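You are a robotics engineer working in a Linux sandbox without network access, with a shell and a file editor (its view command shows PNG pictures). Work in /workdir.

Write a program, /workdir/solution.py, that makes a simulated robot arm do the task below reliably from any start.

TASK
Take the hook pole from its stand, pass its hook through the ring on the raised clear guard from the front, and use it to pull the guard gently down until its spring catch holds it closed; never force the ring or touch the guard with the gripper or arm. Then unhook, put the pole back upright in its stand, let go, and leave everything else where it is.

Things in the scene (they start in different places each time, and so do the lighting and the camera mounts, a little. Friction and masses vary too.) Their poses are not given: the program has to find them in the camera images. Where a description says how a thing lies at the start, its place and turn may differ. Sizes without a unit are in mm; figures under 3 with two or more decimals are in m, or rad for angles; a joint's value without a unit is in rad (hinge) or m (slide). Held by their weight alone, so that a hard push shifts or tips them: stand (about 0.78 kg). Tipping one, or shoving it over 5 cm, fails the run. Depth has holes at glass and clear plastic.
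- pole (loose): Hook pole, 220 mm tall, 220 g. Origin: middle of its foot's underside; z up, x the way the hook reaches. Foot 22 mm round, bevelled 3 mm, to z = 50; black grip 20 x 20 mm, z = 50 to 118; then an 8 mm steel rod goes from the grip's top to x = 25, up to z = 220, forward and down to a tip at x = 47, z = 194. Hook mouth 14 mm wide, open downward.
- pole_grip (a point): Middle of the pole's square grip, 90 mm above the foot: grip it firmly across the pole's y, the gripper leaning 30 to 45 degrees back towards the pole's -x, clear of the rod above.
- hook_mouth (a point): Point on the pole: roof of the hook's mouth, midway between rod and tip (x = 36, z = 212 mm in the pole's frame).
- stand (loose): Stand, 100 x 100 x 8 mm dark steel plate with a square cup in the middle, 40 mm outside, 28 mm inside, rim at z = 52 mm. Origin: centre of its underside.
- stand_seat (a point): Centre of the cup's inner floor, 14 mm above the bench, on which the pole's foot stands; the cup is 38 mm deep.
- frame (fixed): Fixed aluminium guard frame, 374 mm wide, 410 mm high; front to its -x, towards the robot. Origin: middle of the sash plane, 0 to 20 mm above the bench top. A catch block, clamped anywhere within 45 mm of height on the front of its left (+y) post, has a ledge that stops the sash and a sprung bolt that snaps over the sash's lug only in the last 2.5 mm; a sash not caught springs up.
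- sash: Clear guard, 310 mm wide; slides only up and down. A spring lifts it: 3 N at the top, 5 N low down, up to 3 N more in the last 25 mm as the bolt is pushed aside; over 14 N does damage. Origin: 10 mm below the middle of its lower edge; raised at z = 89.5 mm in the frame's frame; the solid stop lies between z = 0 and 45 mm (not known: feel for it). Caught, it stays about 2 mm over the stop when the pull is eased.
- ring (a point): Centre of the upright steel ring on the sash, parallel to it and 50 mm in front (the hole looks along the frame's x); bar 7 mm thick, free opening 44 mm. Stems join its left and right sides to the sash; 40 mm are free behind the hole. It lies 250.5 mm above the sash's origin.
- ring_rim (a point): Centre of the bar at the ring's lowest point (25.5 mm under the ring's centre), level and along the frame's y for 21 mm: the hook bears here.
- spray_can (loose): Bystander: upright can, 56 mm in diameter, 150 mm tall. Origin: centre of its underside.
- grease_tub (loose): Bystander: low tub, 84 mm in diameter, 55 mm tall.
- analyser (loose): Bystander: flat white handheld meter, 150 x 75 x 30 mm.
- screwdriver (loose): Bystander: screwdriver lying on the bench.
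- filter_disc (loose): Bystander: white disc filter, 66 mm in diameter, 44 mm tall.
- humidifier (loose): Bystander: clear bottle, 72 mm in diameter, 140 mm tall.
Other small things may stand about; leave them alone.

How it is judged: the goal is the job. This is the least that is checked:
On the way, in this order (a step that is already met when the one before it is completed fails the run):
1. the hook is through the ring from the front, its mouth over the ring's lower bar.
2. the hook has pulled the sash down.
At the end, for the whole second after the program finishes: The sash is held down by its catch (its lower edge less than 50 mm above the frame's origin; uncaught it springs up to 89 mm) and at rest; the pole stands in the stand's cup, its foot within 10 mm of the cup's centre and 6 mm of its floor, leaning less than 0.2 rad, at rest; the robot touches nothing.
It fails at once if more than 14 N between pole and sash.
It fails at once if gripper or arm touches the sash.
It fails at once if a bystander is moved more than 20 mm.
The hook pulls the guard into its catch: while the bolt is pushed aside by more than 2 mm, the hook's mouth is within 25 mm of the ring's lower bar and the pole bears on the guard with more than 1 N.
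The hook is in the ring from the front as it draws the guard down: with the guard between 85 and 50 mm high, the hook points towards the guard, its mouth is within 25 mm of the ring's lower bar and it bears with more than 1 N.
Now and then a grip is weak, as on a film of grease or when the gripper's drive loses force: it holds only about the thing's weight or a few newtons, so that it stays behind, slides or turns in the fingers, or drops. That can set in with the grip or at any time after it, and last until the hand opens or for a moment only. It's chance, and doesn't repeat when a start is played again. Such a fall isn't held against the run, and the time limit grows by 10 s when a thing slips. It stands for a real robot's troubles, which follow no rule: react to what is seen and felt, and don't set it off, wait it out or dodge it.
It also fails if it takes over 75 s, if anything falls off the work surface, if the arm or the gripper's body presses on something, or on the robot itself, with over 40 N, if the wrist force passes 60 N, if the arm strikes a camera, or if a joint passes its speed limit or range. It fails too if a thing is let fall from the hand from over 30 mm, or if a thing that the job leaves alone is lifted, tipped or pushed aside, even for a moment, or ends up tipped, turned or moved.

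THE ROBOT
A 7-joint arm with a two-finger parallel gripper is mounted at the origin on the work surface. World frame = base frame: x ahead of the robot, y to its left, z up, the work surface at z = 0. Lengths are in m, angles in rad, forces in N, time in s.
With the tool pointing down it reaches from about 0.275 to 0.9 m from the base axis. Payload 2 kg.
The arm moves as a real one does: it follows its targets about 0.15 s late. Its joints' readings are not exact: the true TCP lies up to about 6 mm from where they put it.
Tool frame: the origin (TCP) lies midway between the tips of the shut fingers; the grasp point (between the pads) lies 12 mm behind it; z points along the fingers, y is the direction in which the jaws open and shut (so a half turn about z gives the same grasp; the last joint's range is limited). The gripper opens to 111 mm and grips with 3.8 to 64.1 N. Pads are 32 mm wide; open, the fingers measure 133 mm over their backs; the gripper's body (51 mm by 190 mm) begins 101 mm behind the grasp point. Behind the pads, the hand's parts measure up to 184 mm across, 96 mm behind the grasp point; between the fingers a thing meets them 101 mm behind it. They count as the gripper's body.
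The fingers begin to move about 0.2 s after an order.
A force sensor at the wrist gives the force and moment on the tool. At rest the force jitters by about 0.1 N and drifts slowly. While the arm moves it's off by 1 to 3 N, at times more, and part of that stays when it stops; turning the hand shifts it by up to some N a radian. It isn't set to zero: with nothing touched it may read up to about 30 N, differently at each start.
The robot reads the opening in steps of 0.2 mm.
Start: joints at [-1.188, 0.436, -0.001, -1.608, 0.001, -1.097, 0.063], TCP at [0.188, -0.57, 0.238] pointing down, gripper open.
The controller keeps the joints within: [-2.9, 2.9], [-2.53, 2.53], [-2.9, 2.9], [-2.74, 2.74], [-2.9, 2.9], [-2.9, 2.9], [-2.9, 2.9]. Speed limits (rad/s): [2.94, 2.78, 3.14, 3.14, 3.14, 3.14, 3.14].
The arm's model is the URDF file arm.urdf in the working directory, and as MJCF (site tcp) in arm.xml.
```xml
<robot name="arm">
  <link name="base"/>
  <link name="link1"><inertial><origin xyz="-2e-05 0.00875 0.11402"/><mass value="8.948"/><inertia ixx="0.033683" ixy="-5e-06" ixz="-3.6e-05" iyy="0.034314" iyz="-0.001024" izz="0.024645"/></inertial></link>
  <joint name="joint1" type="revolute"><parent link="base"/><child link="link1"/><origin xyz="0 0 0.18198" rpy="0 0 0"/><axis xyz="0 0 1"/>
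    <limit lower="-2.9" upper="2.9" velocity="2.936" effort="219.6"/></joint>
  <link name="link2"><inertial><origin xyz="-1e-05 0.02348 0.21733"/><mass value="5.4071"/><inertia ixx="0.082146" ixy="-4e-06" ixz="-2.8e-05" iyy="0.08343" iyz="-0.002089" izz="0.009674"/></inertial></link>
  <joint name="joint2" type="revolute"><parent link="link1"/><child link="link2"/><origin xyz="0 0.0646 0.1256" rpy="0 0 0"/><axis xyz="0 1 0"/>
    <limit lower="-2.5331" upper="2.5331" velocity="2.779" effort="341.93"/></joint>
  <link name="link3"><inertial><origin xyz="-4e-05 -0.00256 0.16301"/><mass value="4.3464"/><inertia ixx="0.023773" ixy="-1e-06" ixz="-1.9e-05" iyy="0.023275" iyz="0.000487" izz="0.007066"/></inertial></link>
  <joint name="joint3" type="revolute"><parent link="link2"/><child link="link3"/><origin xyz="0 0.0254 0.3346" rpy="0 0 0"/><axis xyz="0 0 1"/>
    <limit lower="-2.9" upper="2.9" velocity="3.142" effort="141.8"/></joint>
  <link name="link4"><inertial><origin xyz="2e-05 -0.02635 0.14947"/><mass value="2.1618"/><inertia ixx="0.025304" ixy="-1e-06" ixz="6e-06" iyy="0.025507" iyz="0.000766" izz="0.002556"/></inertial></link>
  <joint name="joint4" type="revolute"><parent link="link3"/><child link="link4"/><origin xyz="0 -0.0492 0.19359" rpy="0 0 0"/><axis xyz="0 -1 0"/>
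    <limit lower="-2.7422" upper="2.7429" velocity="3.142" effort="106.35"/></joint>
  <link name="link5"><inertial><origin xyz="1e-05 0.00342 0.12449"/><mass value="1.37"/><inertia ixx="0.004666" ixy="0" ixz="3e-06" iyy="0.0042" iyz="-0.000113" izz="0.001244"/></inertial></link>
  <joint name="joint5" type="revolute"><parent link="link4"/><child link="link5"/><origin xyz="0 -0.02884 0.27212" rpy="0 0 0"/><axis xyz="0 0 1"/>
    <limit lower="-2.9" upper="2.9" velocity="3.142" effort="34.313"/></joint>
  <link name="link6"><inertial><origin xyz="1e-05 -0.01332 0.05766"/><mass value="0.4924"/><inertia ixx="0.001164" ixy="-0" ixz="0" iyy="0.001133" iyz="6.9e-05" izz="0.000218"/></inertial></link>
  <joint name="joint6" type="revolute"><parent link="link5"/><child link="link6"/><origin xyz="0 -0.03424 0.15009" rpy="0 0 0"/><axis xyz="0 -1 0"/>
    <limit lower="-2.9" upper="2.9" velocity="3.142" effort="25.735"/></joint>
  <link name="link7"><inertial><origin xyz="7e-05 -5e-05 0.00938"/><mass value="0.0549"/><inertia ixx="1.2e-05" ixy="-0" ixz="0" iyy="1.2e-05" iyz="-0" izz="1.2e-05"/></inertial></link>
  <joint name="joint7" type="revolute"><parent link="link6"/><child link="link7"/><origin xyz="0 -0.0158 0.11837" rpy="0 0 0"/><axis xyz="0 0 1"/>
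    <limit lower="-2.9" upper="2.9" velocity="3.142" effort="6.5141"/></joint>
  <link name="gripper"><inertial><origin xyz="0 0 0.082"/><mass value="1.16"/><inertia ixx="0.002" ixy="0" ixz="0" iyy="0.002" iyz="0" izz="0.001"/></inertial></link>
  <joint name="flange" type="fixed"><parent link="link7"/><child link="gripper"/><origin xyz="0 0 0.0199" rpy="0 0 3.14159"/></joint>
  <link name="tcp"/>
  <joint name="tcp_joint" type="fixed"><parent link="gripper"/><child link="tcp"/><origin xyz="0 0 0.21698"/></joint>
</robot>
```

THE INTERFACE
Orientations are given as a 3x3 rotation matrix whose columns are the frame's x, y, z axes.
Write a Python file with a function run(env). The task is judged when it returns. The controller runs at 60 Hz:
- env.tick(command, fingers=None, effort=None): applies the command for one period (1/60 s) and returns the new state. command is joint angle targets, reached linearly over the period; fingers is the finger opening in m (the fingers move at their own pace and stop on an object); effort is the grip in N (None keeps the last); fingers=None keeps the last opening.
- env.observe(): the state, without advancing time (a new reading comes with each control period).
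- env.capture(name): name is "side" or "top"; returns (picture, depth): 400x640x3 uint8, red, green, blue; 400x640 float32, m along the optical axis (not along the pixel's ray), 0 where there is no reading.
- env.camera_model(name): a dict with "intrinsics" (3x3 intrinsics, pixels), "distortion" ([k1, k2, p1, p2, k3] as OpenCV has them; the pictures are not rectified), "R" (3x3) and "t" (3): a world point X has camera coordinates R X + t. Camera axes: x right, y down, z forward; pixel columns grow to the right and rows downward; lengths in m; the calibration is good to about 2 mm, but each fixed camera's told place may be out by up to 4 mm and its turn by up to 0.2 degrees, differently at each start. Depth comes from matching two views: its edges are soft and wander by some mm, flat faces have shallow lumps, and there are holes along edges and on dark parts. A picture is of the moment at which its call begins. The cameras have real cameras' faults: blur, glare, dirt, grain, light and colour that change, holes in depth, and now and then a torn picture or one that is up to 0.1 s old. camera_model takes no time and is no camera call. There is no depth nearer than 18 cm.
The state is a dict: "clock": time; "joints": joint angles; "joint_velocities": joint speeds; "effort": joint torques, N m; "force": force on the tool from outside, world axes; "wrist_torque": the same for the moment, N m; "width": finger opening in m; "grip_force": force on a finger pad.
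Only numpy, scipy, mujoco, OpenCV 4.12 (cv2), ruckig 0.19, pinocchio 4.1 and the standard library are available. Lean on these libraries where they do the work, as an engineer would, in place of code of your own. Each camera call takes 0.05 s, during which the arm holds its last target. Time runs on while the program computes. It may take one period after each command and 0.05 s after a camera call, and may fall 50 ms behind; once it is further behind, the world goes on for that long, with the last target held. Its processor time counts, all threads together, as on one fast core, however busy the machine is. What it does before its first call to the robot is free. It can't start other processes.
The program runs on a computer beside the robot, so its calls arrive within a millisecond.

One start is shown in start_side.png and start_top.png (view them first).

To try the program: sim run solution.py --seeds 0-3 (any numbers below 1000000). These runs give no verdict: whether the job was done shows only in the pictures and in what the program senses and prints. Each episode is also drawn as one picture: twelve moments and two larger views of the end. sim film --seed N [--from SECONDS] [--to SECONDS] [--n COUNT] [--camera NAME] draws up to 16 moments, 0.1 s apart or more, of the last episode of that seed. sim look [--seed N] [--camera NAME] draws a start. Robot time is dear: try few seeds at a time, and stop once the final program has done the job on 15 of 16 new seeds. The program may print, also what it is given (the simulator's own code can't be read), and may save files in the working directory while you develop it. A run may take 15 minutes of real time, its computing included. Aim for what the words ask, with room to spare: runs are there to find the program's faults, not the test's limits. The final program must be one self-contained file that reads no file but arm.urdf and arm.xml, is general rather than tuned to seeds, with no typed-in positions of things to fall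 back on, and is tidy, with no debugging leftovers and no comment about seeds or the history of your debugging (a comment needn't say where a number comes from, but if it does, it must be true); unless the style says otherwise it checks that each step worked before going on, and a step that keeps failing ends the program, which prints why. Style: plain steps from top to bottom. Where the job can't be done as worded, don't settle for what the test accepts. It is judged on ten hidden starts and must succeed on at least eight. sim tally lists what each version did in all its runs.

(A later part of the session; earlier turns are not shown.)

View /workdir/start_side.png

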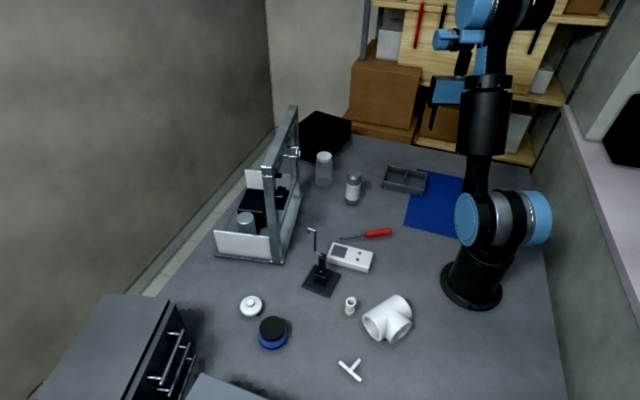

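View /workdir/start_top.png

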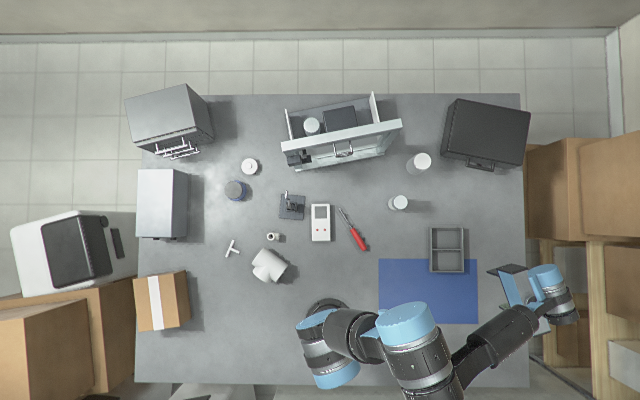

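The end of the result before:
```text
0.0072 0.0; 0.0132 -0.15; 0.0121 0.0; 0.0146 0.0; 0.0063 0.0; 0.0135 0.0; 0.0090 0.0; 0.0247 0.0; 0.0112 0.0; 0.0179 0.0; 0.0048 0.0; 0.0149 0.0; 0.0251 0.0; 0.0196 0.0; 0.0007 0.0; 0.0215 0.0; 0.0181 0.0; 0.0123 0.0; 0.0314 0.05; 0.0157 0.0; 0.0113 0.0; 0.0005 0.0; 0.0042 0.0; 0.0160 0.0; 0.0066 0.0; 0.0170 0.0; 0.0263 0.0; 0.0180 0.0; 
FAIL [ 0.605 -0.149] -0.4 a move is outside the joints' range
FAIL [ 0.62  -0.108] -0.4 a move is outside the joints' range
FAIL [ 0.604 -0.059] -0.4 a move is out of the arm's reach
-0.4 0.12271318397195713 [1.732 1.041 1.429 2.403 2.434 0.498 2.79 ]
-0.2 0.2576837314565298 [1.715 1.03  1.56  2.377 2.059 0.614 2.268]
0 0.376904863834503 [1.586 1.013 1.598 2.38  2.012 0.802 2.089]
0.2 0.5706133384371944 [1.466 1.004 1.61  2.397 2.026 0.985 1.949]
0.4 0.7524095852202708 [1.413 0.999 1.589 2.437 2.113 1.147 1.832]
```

```bash
cd /workdir && cat work.py
```

```bash
cd /workdir && cat strip.py wrap.py; sim tally
```

```text
"""Pull a guard shut with a hook pole, then put the pole back in its stand.

Things are located by fitting their outlines to both cameras' pictures. The last
millimetres to the ring, the catch and the cup's floor are felt with the wrist sensor.
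"""
import cv2
import mujoco
import numpy as np
import ruckig
from numpy.linalg import inv, norm
from scipy import ndimage
from scipy.interpolate import CubicSpline
from scipy.optimize import differential_evolution
from scipy.spatial.transform import Rotation

MM = 1e-3
DT = 1 / 60
UP = np.array([0.0, 0.0, 1.0])
TRIES = 3


class Failure(Exception):
    """A step that did not work."""


class Dropped(Failure):
    """The fingers have closed on nothing."""


# ---------------------------------------------------------------- geometry

def pose(x=0.0, y=0.0, z=0.0, yaw=0.0, pitch=0.0, roll=0.0):
    """A 4x4 pose, or a stack of them if the arguments are arrays."""
    values = np.stack(np.broadcast_arrays(x, y, z, yaw, pitch, roll), -1).astype(float)
    T = np.zeros(values.shape[:-1] + (4, 4))
    T[..., :3, :3] = Rotation.from_euler("ZYX", values[..., 3:]).as_matrix()
    T[..., :3, 3] = values[..., :3]
    T[..., 3, 3] = 1
    return T


def about(point, *motion, **named_motion):
    """A motion whose turn is about the given point."""
    return pose(*point) @ pose(*motion, **named_motion) @ pose(*-point)


def apply(T, points):
    """Transform one point by one pose, or many points by one or many poses."""
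    origin = T[..., None, :3, 3] if np.ndim(points) > 1 else T[:3, 3]
    return np.asarray(points) @ np.swapaxes(T[..., :3, :3], -1, -2) + origin


def difference(a, b):
    """The shift and the rotation vector, in world axes, that take pose a to pose b."""
    return np.r_[b[:3, 3] - a[:3, 3], Rotation.from_matrix(b[:3, :3] @ a[:3, :3].T).as_rotvec()]


def displaced(T, shift, turn=(0, 0, 0)):
    """Pose T shifted and turned in world axes."""
    T = T.copy()
    T[:3, 3] += shift
    T[:3, :3] = Rotation.from_rotvec(turn).as_matrix() @ T[:3, :3]
    return T


def at_height(T, z):
    return displaced(T, (z - T[2, 3]) * UP)


def upright(T):
    """Pose T without its tilt."""
    return pose(*T[:3, 3], np.arctan2(-T[0, 1], T[1, 1]))


def tilt(T):
    return np.arccos(min(T[2, 2], 1))


def strokes(segments, step):
    """Points along line segments given in mm: rows of (position in m, direction)."""
    rows = []
    for a, b in np.asarray(segments, float):
        count = max(1, round(norm(b - a) / step))
        rows += [[(a + (b - a) * (i + 0.5) / count) * MM, (b - a) / norm(b - a)] for i in range(count)]
    return np.array(rows)


def outline(low, high, eye):
    """The edges of a box that form its outline as seen from eye (all in mm)."""
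    box = np.array([low, high], float)
    facing = np.array([eye < box[0], eye > box[1]])
    edges = []
    for i, j in ((0, 1), (1, 2), (2, 0)):
        for a, b in np.ndindex(2, 2):
            if facing[a, i] != facing[b, j]:
                edge = box.copy()
                edge[:, i], edge[:, j] = box[a, i], box[b, j]
                edges.append(edge)
    return edges


# The pole, in its own frame.
BENDS = [(2, 0, 117), (25, 0, 129), (25, 0, 216), (47, 0, 216), (47, 0, 196)]
ROD = strokes(list(zip(BENDS, BENDS[1:])), 4)
SHAFT = strokes([((0, 0, 2), (0, 0, 66))], 4)[:, 0]        # the part that shows below the fingers
GRIP = np.array([0, 0, 90]) * MM
MOUTH = np.array([36, 0, 212]) * MM
LEAST_SLIDE, LEAST_TURN = 12 * MM, 0.06        # the least slip that the cameras tell for sure
HANGING_PITCH = -0.26                        # the pole's tilt when it hangs by its hook
GRASP = pose(*GRIP, pitch=np.radians(180 - 33)) @ pose(z=12 * MM, yaw=np.pi)    # the TCP, leaning 33 degrees

# The frame and its raised sash, in the frame's frame.
FRAME_HEIGHT = 410 * MM
BEAM = np.vstack([strokes([((x, -180, 410), (x, 180, 410)) for x in (-15, 15)], 15),
                  strokes([((-12, y, 410), (12, y, 410)) for y in (-187, 187)], 3)])
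CORNERS = [(-50, 27.6 * np.cos(a), 340 + 27.6 * np.sin(a)) for a in np.radians(np.arange(22.5, 400, 45))]
RING = strokes(list(zip(CORNERS, CORNERS[1:])) + [((-46, y, 340), (-12, y, 340)) for y in (-26, 26)], 4)
BAR_TOP = np.array([-50, 0, 318]) * MM       # where the hook's mouth bears
THREADING = 29 * MM                          # the mouth's height over the bar with the hook mid-hole
LONGEST_PULL = 91 * MM
CAUGHT_DROP = 36 * MM                        # a caught sash is lower than its raised position by more than this
MOUTH_PLAY = 3.7 * MM                        # from the rod's touch on the bar back to the middle of the mouth
STANDOFF = 55 * MM                           # how far in front of the ring the hook waits

# The stand.
SEAT_HEIGHT = 14 * MM
CUP_DEPTH = 38 * MM
ABOVE_CUP = SEAT_HEIGHT + CUP_DEPTH + 38 * MM    # clear of the rim even if the pole slides in the hand
CARRY_HEIGHT = 175 * MM                      # of the pole's foot: above every bystander


# ---------------------------------------------------------------- seeing

def best_fit(score, centre, reach, rounds=30, size=120):
    """The parameters within centre +- reach at which a vectorised score is highest, and that score."""
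    centre, reach = np.asarray(centre, float), np.asarray(reach, float)
    fit = differential_evolution(lambda x: -score(*x), np.c_[centre - reach, centre + reach], x0=centre,
                                 popsize=size // len(centre), maxiter=rounds, mutation=(0.3, 0.8),
                                 recombination=0.9, tol=0, polish=False, vectorized=True,
                                 updating="deferred", seed=0)
    return fit.x, -fit.fun


def blobs(points, least):
    """Split points into groups that hang together on a ground grid with least points in a cell."""
    if len(points) == 0:
        return []
    cells = tuple(((points[:, :2] - points[:, :2].min(0)) / (8 * MM)).astype(int).T)
    counts = np.zeros(np.max(cells, 1) + 1)
    np.add.at(counts, cells, 1)
    labels, count = ndimage.label(counts >= least, np.ones((3, 3)))
    return [points[labels[cells] == label] for label in range(1, count + 1)]


class Camera:
    """A fixed camera and its latest picture, against which models of things are scored."""

    def __init__(self, env, name):
        self.env, self.name = env, name
        model = env.camera_model(name)
        self.K, self.R, self.t = model["intrinsics"], model["R"], model["t"]
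        self.eye = -self.R.T @ self.t
        self.rectify = cv2.initUndistortRectifyMap(self.K, model["distortion"], None, self.K,
                                                   (640, 400), cv2.CV_32FC1)
        v, u = np.mgrid[:400, :640]
        self.rays = np.dstack([u, v, np.ones_like(u)]) @ inv(self.K).T @ self.R
        self.shift = np.zeros(2)             # correction of the told mounting, in pixels
        self.depth_scale = 1.0
        self.look(5)
        self.background = self.picture
        z = self.cloud()[:, 2]
        self.depth_scale = self.eye[2] / (self.eye[2] - np.median(z[z < 0.02]))    # puts the bench at z = 0

    def look(self, count=3):
        """Take the median of a few pictures, which removes grain and torn ones."""
        pictures, depths = zip(*[self.env.capture(self.name) for _ in range(count)])
        picture = np.sort(pictures, 0)[count // 2]
        self.picture = (cv2.remap(picture.astype(np.float32), *self.rectify, cv2.INTER_LINEAR) / 255 + 0.02) ** 0.7
        self.depth = cv2.remap(np.sort(depths, 0)[count // 2], *self.rectify, cv2.INTER_NEAREST)
        grey = cv2.cvtColor(self.picture, cv2.COLOR_RGB2GRAY)
        self.gradient = np.dstack([cv2.Scharr(grey, -1, 1, 0), cv2.Scharr(grey, -1, 0, 1)]) / 32

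    def change(self):
        """What is new in the picture since the first one, allowing for a change of light."""
        gain = np.median(self.picture[::8, ::8] / self.background[::8, ::8], (0, 1))
        return self.picture - gain * self.background

    def cloud(self):
        """The depth readings on and above the bench within the arm's reach, as world points."""
        points = (self.eye + self.rays * self.depth[..., None] * self.depth_scale)[self.depth > 0]
        x, y, z = points.T
        return points[(x > 0.2) & (x < 0.85) & (abs(y) < 0.55) & (z > -0.03)]

    def eye_in(self, T):
        return apply(inv(T), self.eye) / MM

    def project(self, points):
        c = points @ self.R.T + self.t
        return c[..., :2] / c[..., 2:] * np.diag(self.K)[:2] + self.K[:2, 2] + self.shift

    @staticmethod
    def sample(image, pixels):
        return cv2.remap(image, pixels.astype(np.float32), None, cv2.INTER_CUBIC)

    def draw(self, T, lines):
        """For each stroke: its pixel, its normal in the picture, and its foreshortening."""
        pixels = self.project(apply(T, lines[:, 0]))
        along = self.project(apply(T, lines[:, 0] + 3 * MM * lines[:, 1])) - pixels
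        length = norm(along, axis=-1)
        return pixels, along[..., ::-1] * [1, -1] / length[..., None], length

    def edge_score(self, T, lines, shift=0):
        """How well the lines, at each pose in T, lie on steps in brightness."""
        pixels, normals, weights = self.draw(T, lines)
        step = abs((self.sample(self.gradient, pixels + shift) * normals).sum(-1))
        return (weights * step / (step + 0.03)).sum(-1)

    def rod_score(self, T, lines, image):
        """How well the lines, at each pose in T, lie on thin stripes, bright or dark."""
        pixels, normals, weights = self.draw(T, lines)
        middle, left, right = (self.sample(image, pixels + k * normals) for k in (0, -2.2, 2.2))
        stripe = np.sqrt(((middle - left) * (middle - right)).mean(-1).clip(0))
        return (weights * stripe / (stripe + 0.06)).sum(-1)

    def depth_score(self, T, points):
        """How many of the points, at each pose in T, have a surface at about their depth."""
        points = apply(T, points)
        seen = cv2.remap(self.depth, self.project(points).astype(np.float32), None, cv2.INTER_NEAREST)
        behind = seen * self.depth_scale - (points @ self.R[2] + self.t[2])
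        return np.exp(-((behind + 8 * MM) / (25 * MM)) ** 2).sum(-1)

    def likeness(self, T, lines):
        """The correlation of the fine detail along the lines with that in the first picture."""
        pixels, normals, _ = self.draw(T, lines)
        band = pixels + np.linspace(-2.5, 2.5, 6)[:, None, None] * normals
        return np.corrcoef([np.diff(self.sample(image, band).mean(-1), 2, axis=0).ravel()
                            for image in (self.picture, self.background)])[0, 1]


class Eyes:
    """The two cameras, and the search for each thing in their pictures."""

    def __init__(self, env):
        self.both = self.top, self.side = Camera(env, "top"), Camera(env, "side")
        self.alignments = []                 # (place, the side camera's shift that fits the top camera there)

    def look(self, near):
        """Take new pictures, aligned for the place of the given pose."""
        _, self.side.shift = min(self.alignments, key=lambda known: norm(known[0][:2] - near[:2, 3]))
        for camera in self.both:
            camera.look()

    def plate_score(self, near):
        """A score for small shifts and turns of the stand, and for a shift u, v of the side picture."""
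        in_top, in_side = (strokes(outline((-50, -50, 0), (50, 50, 8), camera.eye_in(near)), 7)
                           for camera in self.both)

        def score(x, y, yaw, u=0.0, v=0.0):
            T = near @ pose(x, y, 0, yaw)
            return self.top.edge_score(T, in_top) + self.side.edge_score(T, in_side, np.c_[u, v][:, None])
        return score

    def find_stand(self):
        """Fit the stand's plate under each small, tall thing; the best fit also aligns the two cameras."""
        points = np.vstack([camera.cloud() for camera in self.both])
        fits = []
        for blob in blobs(points[(points[:, 2] > 0.075) & (points[:, 2] < 0.135)], 3):
            if len(blob) >= 20 and np.ptp(blob[:, :2], axis=0).max() < 0.12:
                near = pose(*np.median(blob[:, :2], 0))
                (x, y, yaw), quality = best_fit(self.plate_score(near), (0, 0, 0), (0.02, 0.02, np.pi / 4), 8)
                fits.append((quality, near @ pose(x, y, 0, yaw)))
        if not fits:
            raise Failure("nothing that could be the stand is in sight")
        near = max(fits, key=lambda fit: fit[0])[1]
        (x, y, yaw, u, v), quality = best_fit(self.plate_score(near), np.zeros(5), (0.01, 0.01, 0.1, 4, 4))
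        print("stand", near[:2, 3], u, v, quality)
        if quality < 32:
            raise Failure("the stand was not recognised")
        self.side.shift = np.array([u, v])
        self.alignments.append((near[:3, 3], self.side.shift))
        return near @ pose(x, y, 0, yaw)

    def find_stand_again(self, near):
        """The stand's pose, in case it has been nudged."""
        (x, y, yaw), quality = best_fit(self.plate_score(near), (0, 0, 0), (0.012, 0.012, 0.12), 15)
        print("stand moved", x, y, yaw, quality)
        return near @ pose(x, y, 0, yaw)

    def find_frame(self):
        """Find the frame's top beam in depth, then fit its edges, aligning the cameras there too."""
        points = self.top.cloud()
        level = points[abs(points[:, 2] - FRAME_HEIGHT - 8 * MM) < 33 * MM]
        beams = [blob for blob in blobs(level, 1) if 0.33 < np.ptp(blob[:, 1]) < 0.42]
        if not beams:
            raise Failure("the guard's frame is not in sight")
        beam = max(beams, key=len)
        (x, y), _, angle = cv2.minAreaRect(beam[:, :2].astype(np.float32))
        yaw = (np.radians(angle) + np.pi / 4) % (np.pi / 2) - np.pi / 4
        z = np.percentile(beam[:, 2], 78) - FRAME_HEIGHT

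        def score(x, y, yaw, u, v):
            T = pose(x, y, z, yaw)
            return self.top.edge_score(T, BEAM) + self.side.edge_score(T, BEAM, np.c_[u, v][:, None])
        (x, y, yaw, u, v), quality = best_fit(score, (x, y, yaw, 0, 0), (0.008, 0.008, 0.03, 2, 2))
        print("frame", x, y, z, yaw, u, v, quality)
        if quality < 42:
            raise Failure("the guard's frame was not recognised")
        frame = pose(x, y, z, yaw)
        self.alignments.append((apply(frame, BAR_TOP), self.side.shift + (u, v)))
        return frame

    def find_hand(self, tcp):
        """The shift from where the joints put the hand to where its body is seen."""
        edges = [strokes(outline((-25, -94, -215), (25, 94, -120), camera.eye_in(tcp)), 8) for camera in self.both]

        def score(x, y, z):
            fit = sum(camera.edge_score(pose(x, y, z) @ tcp, lines) for camera, lines in zip(self.both, edges))
            return fit - (x ** 2 + y ** 2 + z ** 2) / (5 * MM) ** 2          # large shifts are unlikely
        shift, quality = best_fit(score, (0, 0, 0), (0.012, 0.012, 0.008), 15)
        print("hand", shift, quality)
        return shift

    def find_standing_pole(self, stand):
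        """The pole's pose in the stand's cup."""
< truncated lines 325-516 >
..., share * change[3:]), knots[-1]))
        if norm(difference(self.pole_at(knots[-1]), pole)) > 2 * MM:
            raise Failure("a move is out of the arm's reach")
        return knots, length

    def move(self, pole, speed=0.35):
        self.follow(*self.line(self.joints, pole), speed)

    def swing_to_front(self):
        """Go from the start posture to one close in front of the base, with the hand drawn in on the way."""
        self.follow([self.joints, (self.joints + READY) / 2 + TUCK, READY], 1.0, speed=0.9, acceleration=1.4)

    def yield_to(self, pole, seconds=1.5):
        """Swing the pole slowly about its hook to a nearby pose, giving way to any force that is met."""
        start, given = self.target @ pose(*MOUTH), np.zeros(3)
        change = difference(start, pole @ pose(*MOUTH))
        for share in np.sin(np.linspace(0, np.pi / 2, round(seconds / DT))) ** 2:
            mouth = displaced(start, share * change[:3] + given, share * change[3:])
            self.joints = self.solve(mouth @ pose(*-MOUTH), self.joints)
            self.tick()
            force = self.state["force"] - self.zero
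            given += (force - force.clip(-0.8, 0.8)) * 3 * MM * DT

    def feel(self, direction, distance, speed, rise=1.5, limit=5.0):
        """Creep along a direction; True if stopped by a quick rise in resistance or by the force limit."""
        start, forces = self.target, []
        for travel in np.linspace(0, distance, 1 + int(distance / speed / DT))[1:]:
            self.joints = self.solve(displaced(start, travel * direction), self.joints)
            self.tick()
            forces.append(self.state["force"] - self.zero)
            now = np.mean(forces[-3:], 0)
            if norm(now) > limit or (len(forces) > 18 and (np.median(forces[-32:-10], 0) - now) @ direction > rise):
                return True
        return False


# ---------------------------------------------------------------- the steps

def patiently(search):
    """Run a search, which takes its own pictures, up to TRIES times."""
    for _ in range(TRIES - 1):
        try:
            return search()
        except Failure as failure:
            print(f"Looking again: {failure}.")
    return search()


def survey(env):
    """Find the stand, the frame and the pole."""
    eyes = Eyes(env)
    stand = eyes.find_stand()
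    return eyes, stand, eyes.find_frame(), eyes.find_standing_pole(stand)


def measure_grasp(arm, eyes, doubtful=False):
    """Look at the held pole and note how it sits in the hand."""
    def search():
        eyes.look(arm.here)
        return eyes.find_held_pole(arm.here, doubtful or arm.shifted)
    arm.tare()
    pole = patiently(search)
    change = difference(arm.here, pole)
    slide, turn = abs(change[2]), norm(change[3:])
    arm.shifted |= slide > LEAST_SLIDE or turn > LEAST_TURN
    arm.slipped |= slide > LEAST_SLIDE or turn > 0.15        # a smaller tilt comes from leaning in the cup
    arm.grasp = inv(pole) @ arm.tcp(arm.state["joints"])


def plan_pull(frame, points):
    """The pole's pose on the raised bar, leaning sideways no more than keeps its foot off things below."""
    def hits(hooked):
        x, y, z = apply(inv(displaced(hooked, -LONGEST_PULL * UP)), points).T
        return max(((np.hypot(x, y) < 24 * MM) & (z > -5 * MM) & (z < 100 * MM)).sum(), 2)
    rolls = sorted(np.linspace(-0.4, 0.4, 17), key=abs)
    return min((frame @ pose(*BAR_TOP, roll=roll) @ pose(*-MOUTH) for roll in rolls), key=hits)


def before_ring(hooked):
    """The pole's pose with the hook in line with the ring's hole, in front of it."""
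    return displaced(hooked @ pose(-STANDOFF), THREADING * UP)


def aloft(pole, frame):
    """The pose at carrying height above a pose, drawn back to pass the ring and the catch block."""
    excess = (inv(frame) @ pole)[0, 3] - (BAR_TOP[0] - MOUTH[0] - STANDOFF)
    return at_height(displaced(pole, -max(excess, 0) * frame[:3, 0]), CARRY_HEIGHT)


def clear_of(pole):
    """Where the open hand waits: back along its fingers, above the hook."""
    return pole @ pose(-0.09, 0, 0.17)


def lift_from_cup(arm, pole):
    """Lift the gripped pole, first a little to weigh it; False if it is left in the cup."""
    try:
        arm.move(displaced(pole, 15 * MM * UP), 0.08)
        weight = -arm.rest(0.5)[2]
        print("weight", weight, arm.state["grip_force"])
        if weight < LEAST_WEIGHT or not arm.grip_is_good():
            arm.feel(-UP, 15 * MM, 0.015)
            return False
        arm.move(at_height(pole, ABOVE_CUP), 0.15)
        arm.rest(0.2)
        return True
    except Dropped:
        return False


def take_pole(arm, eyes, stand, pole):
    """Centre the fingers on the pole by sight, grip it and lift it out; returns its pose and the grasp."""
    for _ in range(TRIES):
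        arm.grasp = GRASP
        arm.move(pole)
        arm.tare()
        eyes.look(stand)
        sideways = eyes.find_hand(arm.tcp(arm.state["joints"])) @ pole[:3, 1]
        arm.grasp = pose(y=-sideways) @ GRASP
        arm.move(pole)
        if arm.close() and lift_from_cup(arm, pole):
            return pole, arm.grasp
        print("The pole did not come with the hand; gripping it again.")
        arm.open()
        arm.move(clear_of(pole))
        arm.rest()
        eyes.look(stand)
        pole = eyes.find_standing_pole(eyes.find_stand_again(stand))
    raise Failure("the pole could not be lifted from its stand")


def lower_onto_bar(arm, hooked):
    """Lower the hook until the ring's bar bears on it; True if that is at about the height of hooked."""
    arm.tare()
    met = arm.feel(-UP, arm.target[2, 3] - hooked[2, 3] + 15 * MM, 0.014)
    print("bar", met, arm.here[2, 3] - hooked[2, 3])
    return met and arm.here[2, 3] - hooked[2, 3] < 12 * MM


def thread_hook(arm, eyes, waiting, hooked):
    """Go into the ring until the rod is against the bar, centre the mouth and lower it; True on the bar."""
    forward = waiting[:3, 0]
    arm.move(waiting @ pose(STANDOFF - 27 * MM), 0.15)
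    arm.tare()
    touched = arm.feel(forward, 25 * MM, 0.015, rise=1.0) or arm.feel(forward, 13 * MM, 0.005, rise=0.8)
    arm.slipped |= not touched               # the pole has turned in the fingers instead of pushing back
    depth = (inv(hooked) @ arm.here)[0, 3]
    print("touch", touched, depth)
    if depth < -4 * MM:                      # stopped by the front of the ring
        return False
    threaded = waiting @ pose(STANDOFF + depth - MOUTH_PLAY)
    arm.move(threaded)
    if lower_onto_bar(arm, hooked):
        return True
    measure_grasp(arm, eyes, doubtful=True)
    if abs(arm.here[2, 3] - hooked[2, 3]) < 8 * MM:          # it slid down in the fingers onto the bar
        arm.slipped = True
        return True
    arm.move(threaded, 0.03)
    arm.tare()
    if arm.feel(-forward, 25 * MM, 0.015):
        raise Failure("the hook is caught on the ring but not on its bar")
    return False


def hook_ring(arm, eyes, hooked):
    """Set the hook on the ring's bar, aiming lower and higher if need be; returns the pole's pose there."""
    for attempt, higher in enumerate((0, 0, -5 * MM, 5 * MM)):
        waiting = displaced(before_ring(hooked), higher * UP)
        arm.move(waiting)
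        measure_grasp(arm, eyes, doubtful=attempt > 0)
        try:
            if thread_hook(arm, eyes, waiting, hooked):
                return arm.here
        except Dropped:
            if (inv(hooked) @ arm.here)[0, 3] < -8 * MM:
                raise
            return hooked                    # the pole has slid out and is left hanging on the ring
        print("The hook did not come to rest on the ring's bar; looking again.")
    raise Failure("the hook could not be passed through the ring")


def pull_to_stop(arm):
    """With the hook on the bar, draw the sash down; True if the stop was felt."""
    z = arm.here[2, 3]
    if not arm.feel(-UP, 72 * MM, 0.014, rise=1.2, limit=9):                 # until the bolt is met
        return False
    print("bolt", z - arm.here[2, 3])
    return (arm.feel(-UP, 13 * MM, 0.008, rise=np.inf, limit=11)             # push the bolt aside
            or arm.feel(-UP, 7 * MM, 0.008, limit=9)                         # slide along it
            or arm.feel(-UP, 14 * MM, 0.003, limit=9))                       # creep onto the stop


def ease_off(arm, highest):
    """Raise the hook until the sash no longer bears on it, but not above a given height."""
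    while arm.target[2, 3] < highest and arm.state["force"][2] - arm.zero[2] > 1:
        arm.feel(UP, 2 * MM, 0.02, limit=np.inf)


def regrip_on_ring(arm, hooked):
    """Let the pole hang on the ring and grip it afresh; hooked is its pose for pulling."""
    print("The pole has slipped; hanging it on the ring to grip it again.")
    hanging = upright(hooked @ pose(*MOUTH)) @ pose(pitch=HANGING_PITCH) @ pose(*-MOUTH)
    sideways = arm.grasp[1, 3]
    if arm.holding:
        arm.grasp = pose(z=arm.here[2, 3] - hooked[2, 3]) @ arm.grasp
        arm.yield_to(hanging)
        arm.rest()
    arm.grasp, arm.shifted = pose(y=sideways) @ GRASP, True
    for _ in range(TRIES):
        arm.open()
        arm.move(hanging, 0.1)
        arm.tare()
        if arm.close():
            arm.move(displaced(hanging, 8 * MM * UP), 0.05)
            weight = -arm.rest(0.5)[2]
            print("weight", weight)
            if weight > LEAST_WEIGHT and arm.grip_is_good():
                arm.tare()
                # Hanging, the hook's tip lay against the bar.
                arm.yield_to(displaced(hooked @ pose(MOUTH_PLAY), 8 * MM * UP))
                return
            arm.move(hanging, 0.05)
    raise Failure("the pole could not be gripped again on the ring")


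def close_guard(arm, eyes, frame, hooked):
    """Pull the sash into its catch, leaving the hook over the lowered bar."""
    for _ in range(TRIES):
        try:
            stopped = arm.grip_is_good() and pull_to_stop(arm)
            bottom = arm.target[2, 3]
            ease_off(arm, hooked[2, 3] + 3 * MM)
            print("eased", arm.here[2, 3] - bottom)
            stays_down = arm.here[2, 3] - bottom < 10 * MM and hooked[2, 3] - bottom > CAUGHT_DROP
            if stopped and stays_down and arm.grip_is_good():
                return
        except Dropped:
            pass                             # the pole is left hanging on the ring
        arm.rest(1.0)
        eyes.look(hooked)
        if not eyes.sash_is_raised(frame):
            regrip_on_ring(arm, displaced(hooked, -eyes.find_sash_drop(frame) * UP))
            return
        regrip_on_ring(arm, hooked)
        if not lower_onto_bar(arm, hooked):
            raise Failure("the hook has left the ring")
    raise Failure("the catch does not hold the sash")


def unhook(arm, frame):
    """Feel for the bar, lift the hook to the middle of the ring's hole and draw it out."""
    backward = -frame[:3, 0]
    for _ in range(TRIES):
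        arm.tare()
        if not arm.feel(-UP, THREADING + 10 * MM, 0.006, rise=1.0, limit=1.5):
            raise Failure("the ring's bar is not under the hook")
        hooked = arm.here
        threaded = displaced(hooked, THREADING * UP)
        try:
            arm.move(threaded, 0.05)
            arm.tare()
        except Dropped:
            regrip_on_ring(arm, hooked)
            continue
        if not arm.feel(backward, 25 * MM, 0.015, rise=1.0):
            arm.move(displaced(threaded, STANDOFF * backward))
            return
        print("The hook caught on the ring; feeling for the bar again.")
        arm.move(threaded, 0.03)
    raise Failure("the hook does not come out of the ring")


def lower_into_cup(arm, seat):
    """Lower the foot from above the rim, giving way where its bevel meets it; True on the cup's floor."""
    arm.move(seat @ pose(z=CUP_DEPTH + (18 if arm.shifted else 8) * MM), 0.1)
    arm.tare()
    for _ in range(TRIES):
        if not arm.feel(-UP, arm.target[2, 3] - SEAT_HEIGHT - 6 * MM, 0.02, rise=2, limit=7):
            break
        force = arm.state["force"] - arm.zero
        print("rim", arm.here[2, 3] - SEAT_HEIGHT, force)
        if arm.here[2, 3] < SEAT_HEIGHT + CUP_DEPTH / 2:
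            return True
        if norm(force[:2]) < 0.45 * force[2]:
            return False
        arm.move(displaced(arm.here, 2.5 * MM * (UP + force * (1, 1, 0) / norm(force[:2]))))
    met = arm.feel(-UP, 24 * MM, 0.006, limit=7)
    print("floor", met, arm.here[2, 3] - SEAT_HEIGHT, arm.state["force"] - arm.zero)
    return met and arm.here[2, 3] < SEAT_HEIGHT + CUP_DEPTH / 2


def stand_pole(arm, eyes, stand, pole, first_grasp):
    """Stand the pole in the cup: the way it came out if it has not moved in the hand, else by sight."""
    for farther in (0, 0, 6 * MM, -6 * MM):
        measure_grasp(arm, eyes)
        if tilt(arm.here) > LEAST_TURN:
            arm.move(at_height(upright(pole), ABOVE_CUP), 0.1)
            measure_grasp(arm, eyes)
        if arm.shifted:
            stand = eyes.find_stand_again(stand)
            seat = upright(displaced(pole, apply(stand, (0, 0, SEAT_HEIGHT)) - pole[:3, 3])) @ pose(farther)
        else:
            arm.grasp, seat = first_grasp, pole
        try:
            if lower_into_cup(arm, seat):
                arm.move(displaced(arm.here, 0.5 * MM * UP))
                return
        except Dropped:
            print("The pole slid out over the cup.")
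            return                           # the last look tells whether it went in
        print("The foot did not reach the cup's floor; looking again.")
        arm.shifted = True
        arm.move(at_height(arm.here, ABOVE_CUP), 0.1)
    raise Failure("the pole could not be put into its stand")


def do_job(env):
    arm = Arm(env)
    eyes, stand, frame, pole = patiently(lambda: survey(env))
    hooked = plan_pull(frame, eyes.top.cloud())

    # Take the pole to the ring.
    arm.tick(fingers=OPENING)
    arm.swing_to_front()
    arm.move(clear_of(pole))
    pole, first_grasp = take_pole(arm, eyes, stand, pole)
    arm.move(aloft(pole, frame))
    arm.move(aloft(before_ring(hooked), frame))

    # Pull the guard into its catch.
    hooked = hook_ring(arm, eyes, hooked)
    close_guard(arm, eyes, frame, hooked)
    unhook(arm, frame)

    # Put the pole back.
    arm.move(aloft(arm.target, frame))
    arm.move(aloft(pole, frame))
    arm.move(at_height(pole, ABOVE_CUP))
    stand_pole(arm, eyes, stand, pole, first_grasp)
    arm.open()
    arm.move(clear_of(arm.target))

    # Check the result.
    arm.rest()
    eyes.look(stand)
    if tilt(eyes.find_standing_pole(eyes.find_stand_again(stand))) > 0.2:
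        raise Failure("the pole leans in its stand")
    if eyes.sash_is_raised(frame):
        raise Failure("the guard is not down")


def run(env):
    try:
        do_job(env)
        print("Done: the guard is closed and the pole is back in its stand.")
    except Failure as failure:
        print(f"Stopped: {failure}.")
```

```text
import re
s=open("work.py").read()
s="".join(l for l in s.splitlines(True) if not re.match(r'\s*print\("[a-z]',l))
s=s.replace("    z = arm.here[2, 3]\n    if not arm.feel(-UP, 72","    if not arm.feel(-UP, 72")
s=s.replace("(x, y, yaw), quality = best_fit(self.plate_score(near), (0, 0, 0), (0.012","(x, y, yaw), _ = best_fit(self.plate_score(near), (0, 0, 0), (0.012")
s=s.replace("        shift, quality = best_fit(score, (0, 0, 0), (0.012, 0.012, 0.008), 15)\n        return shift","        return best_fit(score, (0, 0, 0), (0.012, 0.012, 0.008), 15)[0]")
s=s.replace("        likeness = np.mean([camera.likeness(frame, RING) for camera in self.both])\n        return likeness > 0.42","        return np.mean([camera.likeness(frame, RING) for camera in self.both]) > 0.42")
open("solution.py","w").write(s)

import pickle, os, time
_inner = run
class Spy:
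    def __init__(s, env):
        s.env=env; s.log=[]; s.shots=[]; s.notes=[]; s.models={n:env.camera_model(n) for n in ("top","side")}
    def camera_model(s,n): return s.models[n]
    def observe(s): return s.env.observe()
    def tick(s,q,**k):
        st=s.env.tick(q,**k); s.log.append((np.array(q),st)); return st
    def capture(s,n):
        r=s.env.capture(n); s.shots.append((n,s.env.observe(),r)); return r
def run(env):
    spy=Spy(env); import builtins
    def say(*a):
        builtins.print("%5.1f"%env.observe()["clock"],*[np.round(x,4).tolist() if not isinstance(x,(str,Exception,bool,np.bool_)) else x for x in a]); spy.notes.append((env.observe()["clock"],a))
    globals()["print"]=say
    try: _inner(spy)
    finally:
        tag="%s_%.4f"%(time.strftime("%H%M%S"),abs(spy.models["top"]["t"][0])); builtins.print("log",tag)
        spy.shots=[(n,st,(cv2.imencode('.png',a)[1].tobytes(),cv2.imencode('.png',(b*1e4).clip(0,65535).astype(np.uint16))[1].tobytes())) for n,st,(a,b) in spy.shots[:110]]
        pickle.dump(dict(log=spy.log,shots=spy.shots,models=spy.models,notes=spy.notes),open("/workdir/data/r_%s.pkl"%tag,"wb"))
versions 1-2: 8 runs
version 3, dev.py: 4 runs, on seeds 2-5; peak wrist force 4 N, highest fall 0 mm, largest shift of a thing to be left alone 0 mm
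version 4, dev.py: 4 runs, on seeds 2-5; peak wrist force 15 N, highest fall 0 mm, largest shift of a thing to be left alone 0 mm
version 5, dev.py: 8 runs, on seeds 6-13; peak wrist force 7 N, highest fall 0 mm, largest shift of a thing to be left alone 0 mm
version 6, dev.py: 4 runs, on seeds 0-3; peak wrist force 7 N, highest fall 0 mm, largest shift of a thing to be left alone 0 mm
version 7, dev.py: 4 runs, on seeds 0-3; peak wrist force 29 N, highest fall 14 mm, largest shift of a thing to be left alone 0 mm
version 8, dev.py: 4 runs, on seeds 0-3; peak wrist force 7 N, highest fall 57 mm, largest shift of a thing to be left alone 0 mm
version 9, dev.py: 12 runs, on seeds 14-25; peak wrist force 15 N, highest fall 1 mm, largest shift of a thing to be left alone 2 mm
version 10, dev.py: 4 runs, on seeds 19-20,22,25; peak wrist force 8 N, highest fall 2 mm, largest shift of a thing to be left alone 0 mm
version 11, dev.py: 5 runs, on seeds 4-5,17,20,25; peak wrist force 11 N, highest fall 15 mm, largest shift of a thing to be left alone 0 mm
version 12, dev.py: 2 runs, on seeds 17-18; peak wrist force 8 N, highest fall 11 mm, largest shift of a thing to be left alone 0 mm
version 13, solution.py: 8 runs, on seeds 100-107; peak wrist force 16 N, highest fall 1 mm, largest shift of a thing to be left alone 0 mm
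version 14, dev.py: 2 runs, on seeds 102-103; peak wrist force 15 N, highest fall 2 mm, largest shift of a thing to be left alone 0 mm
The program as it stands hasn't run.
```

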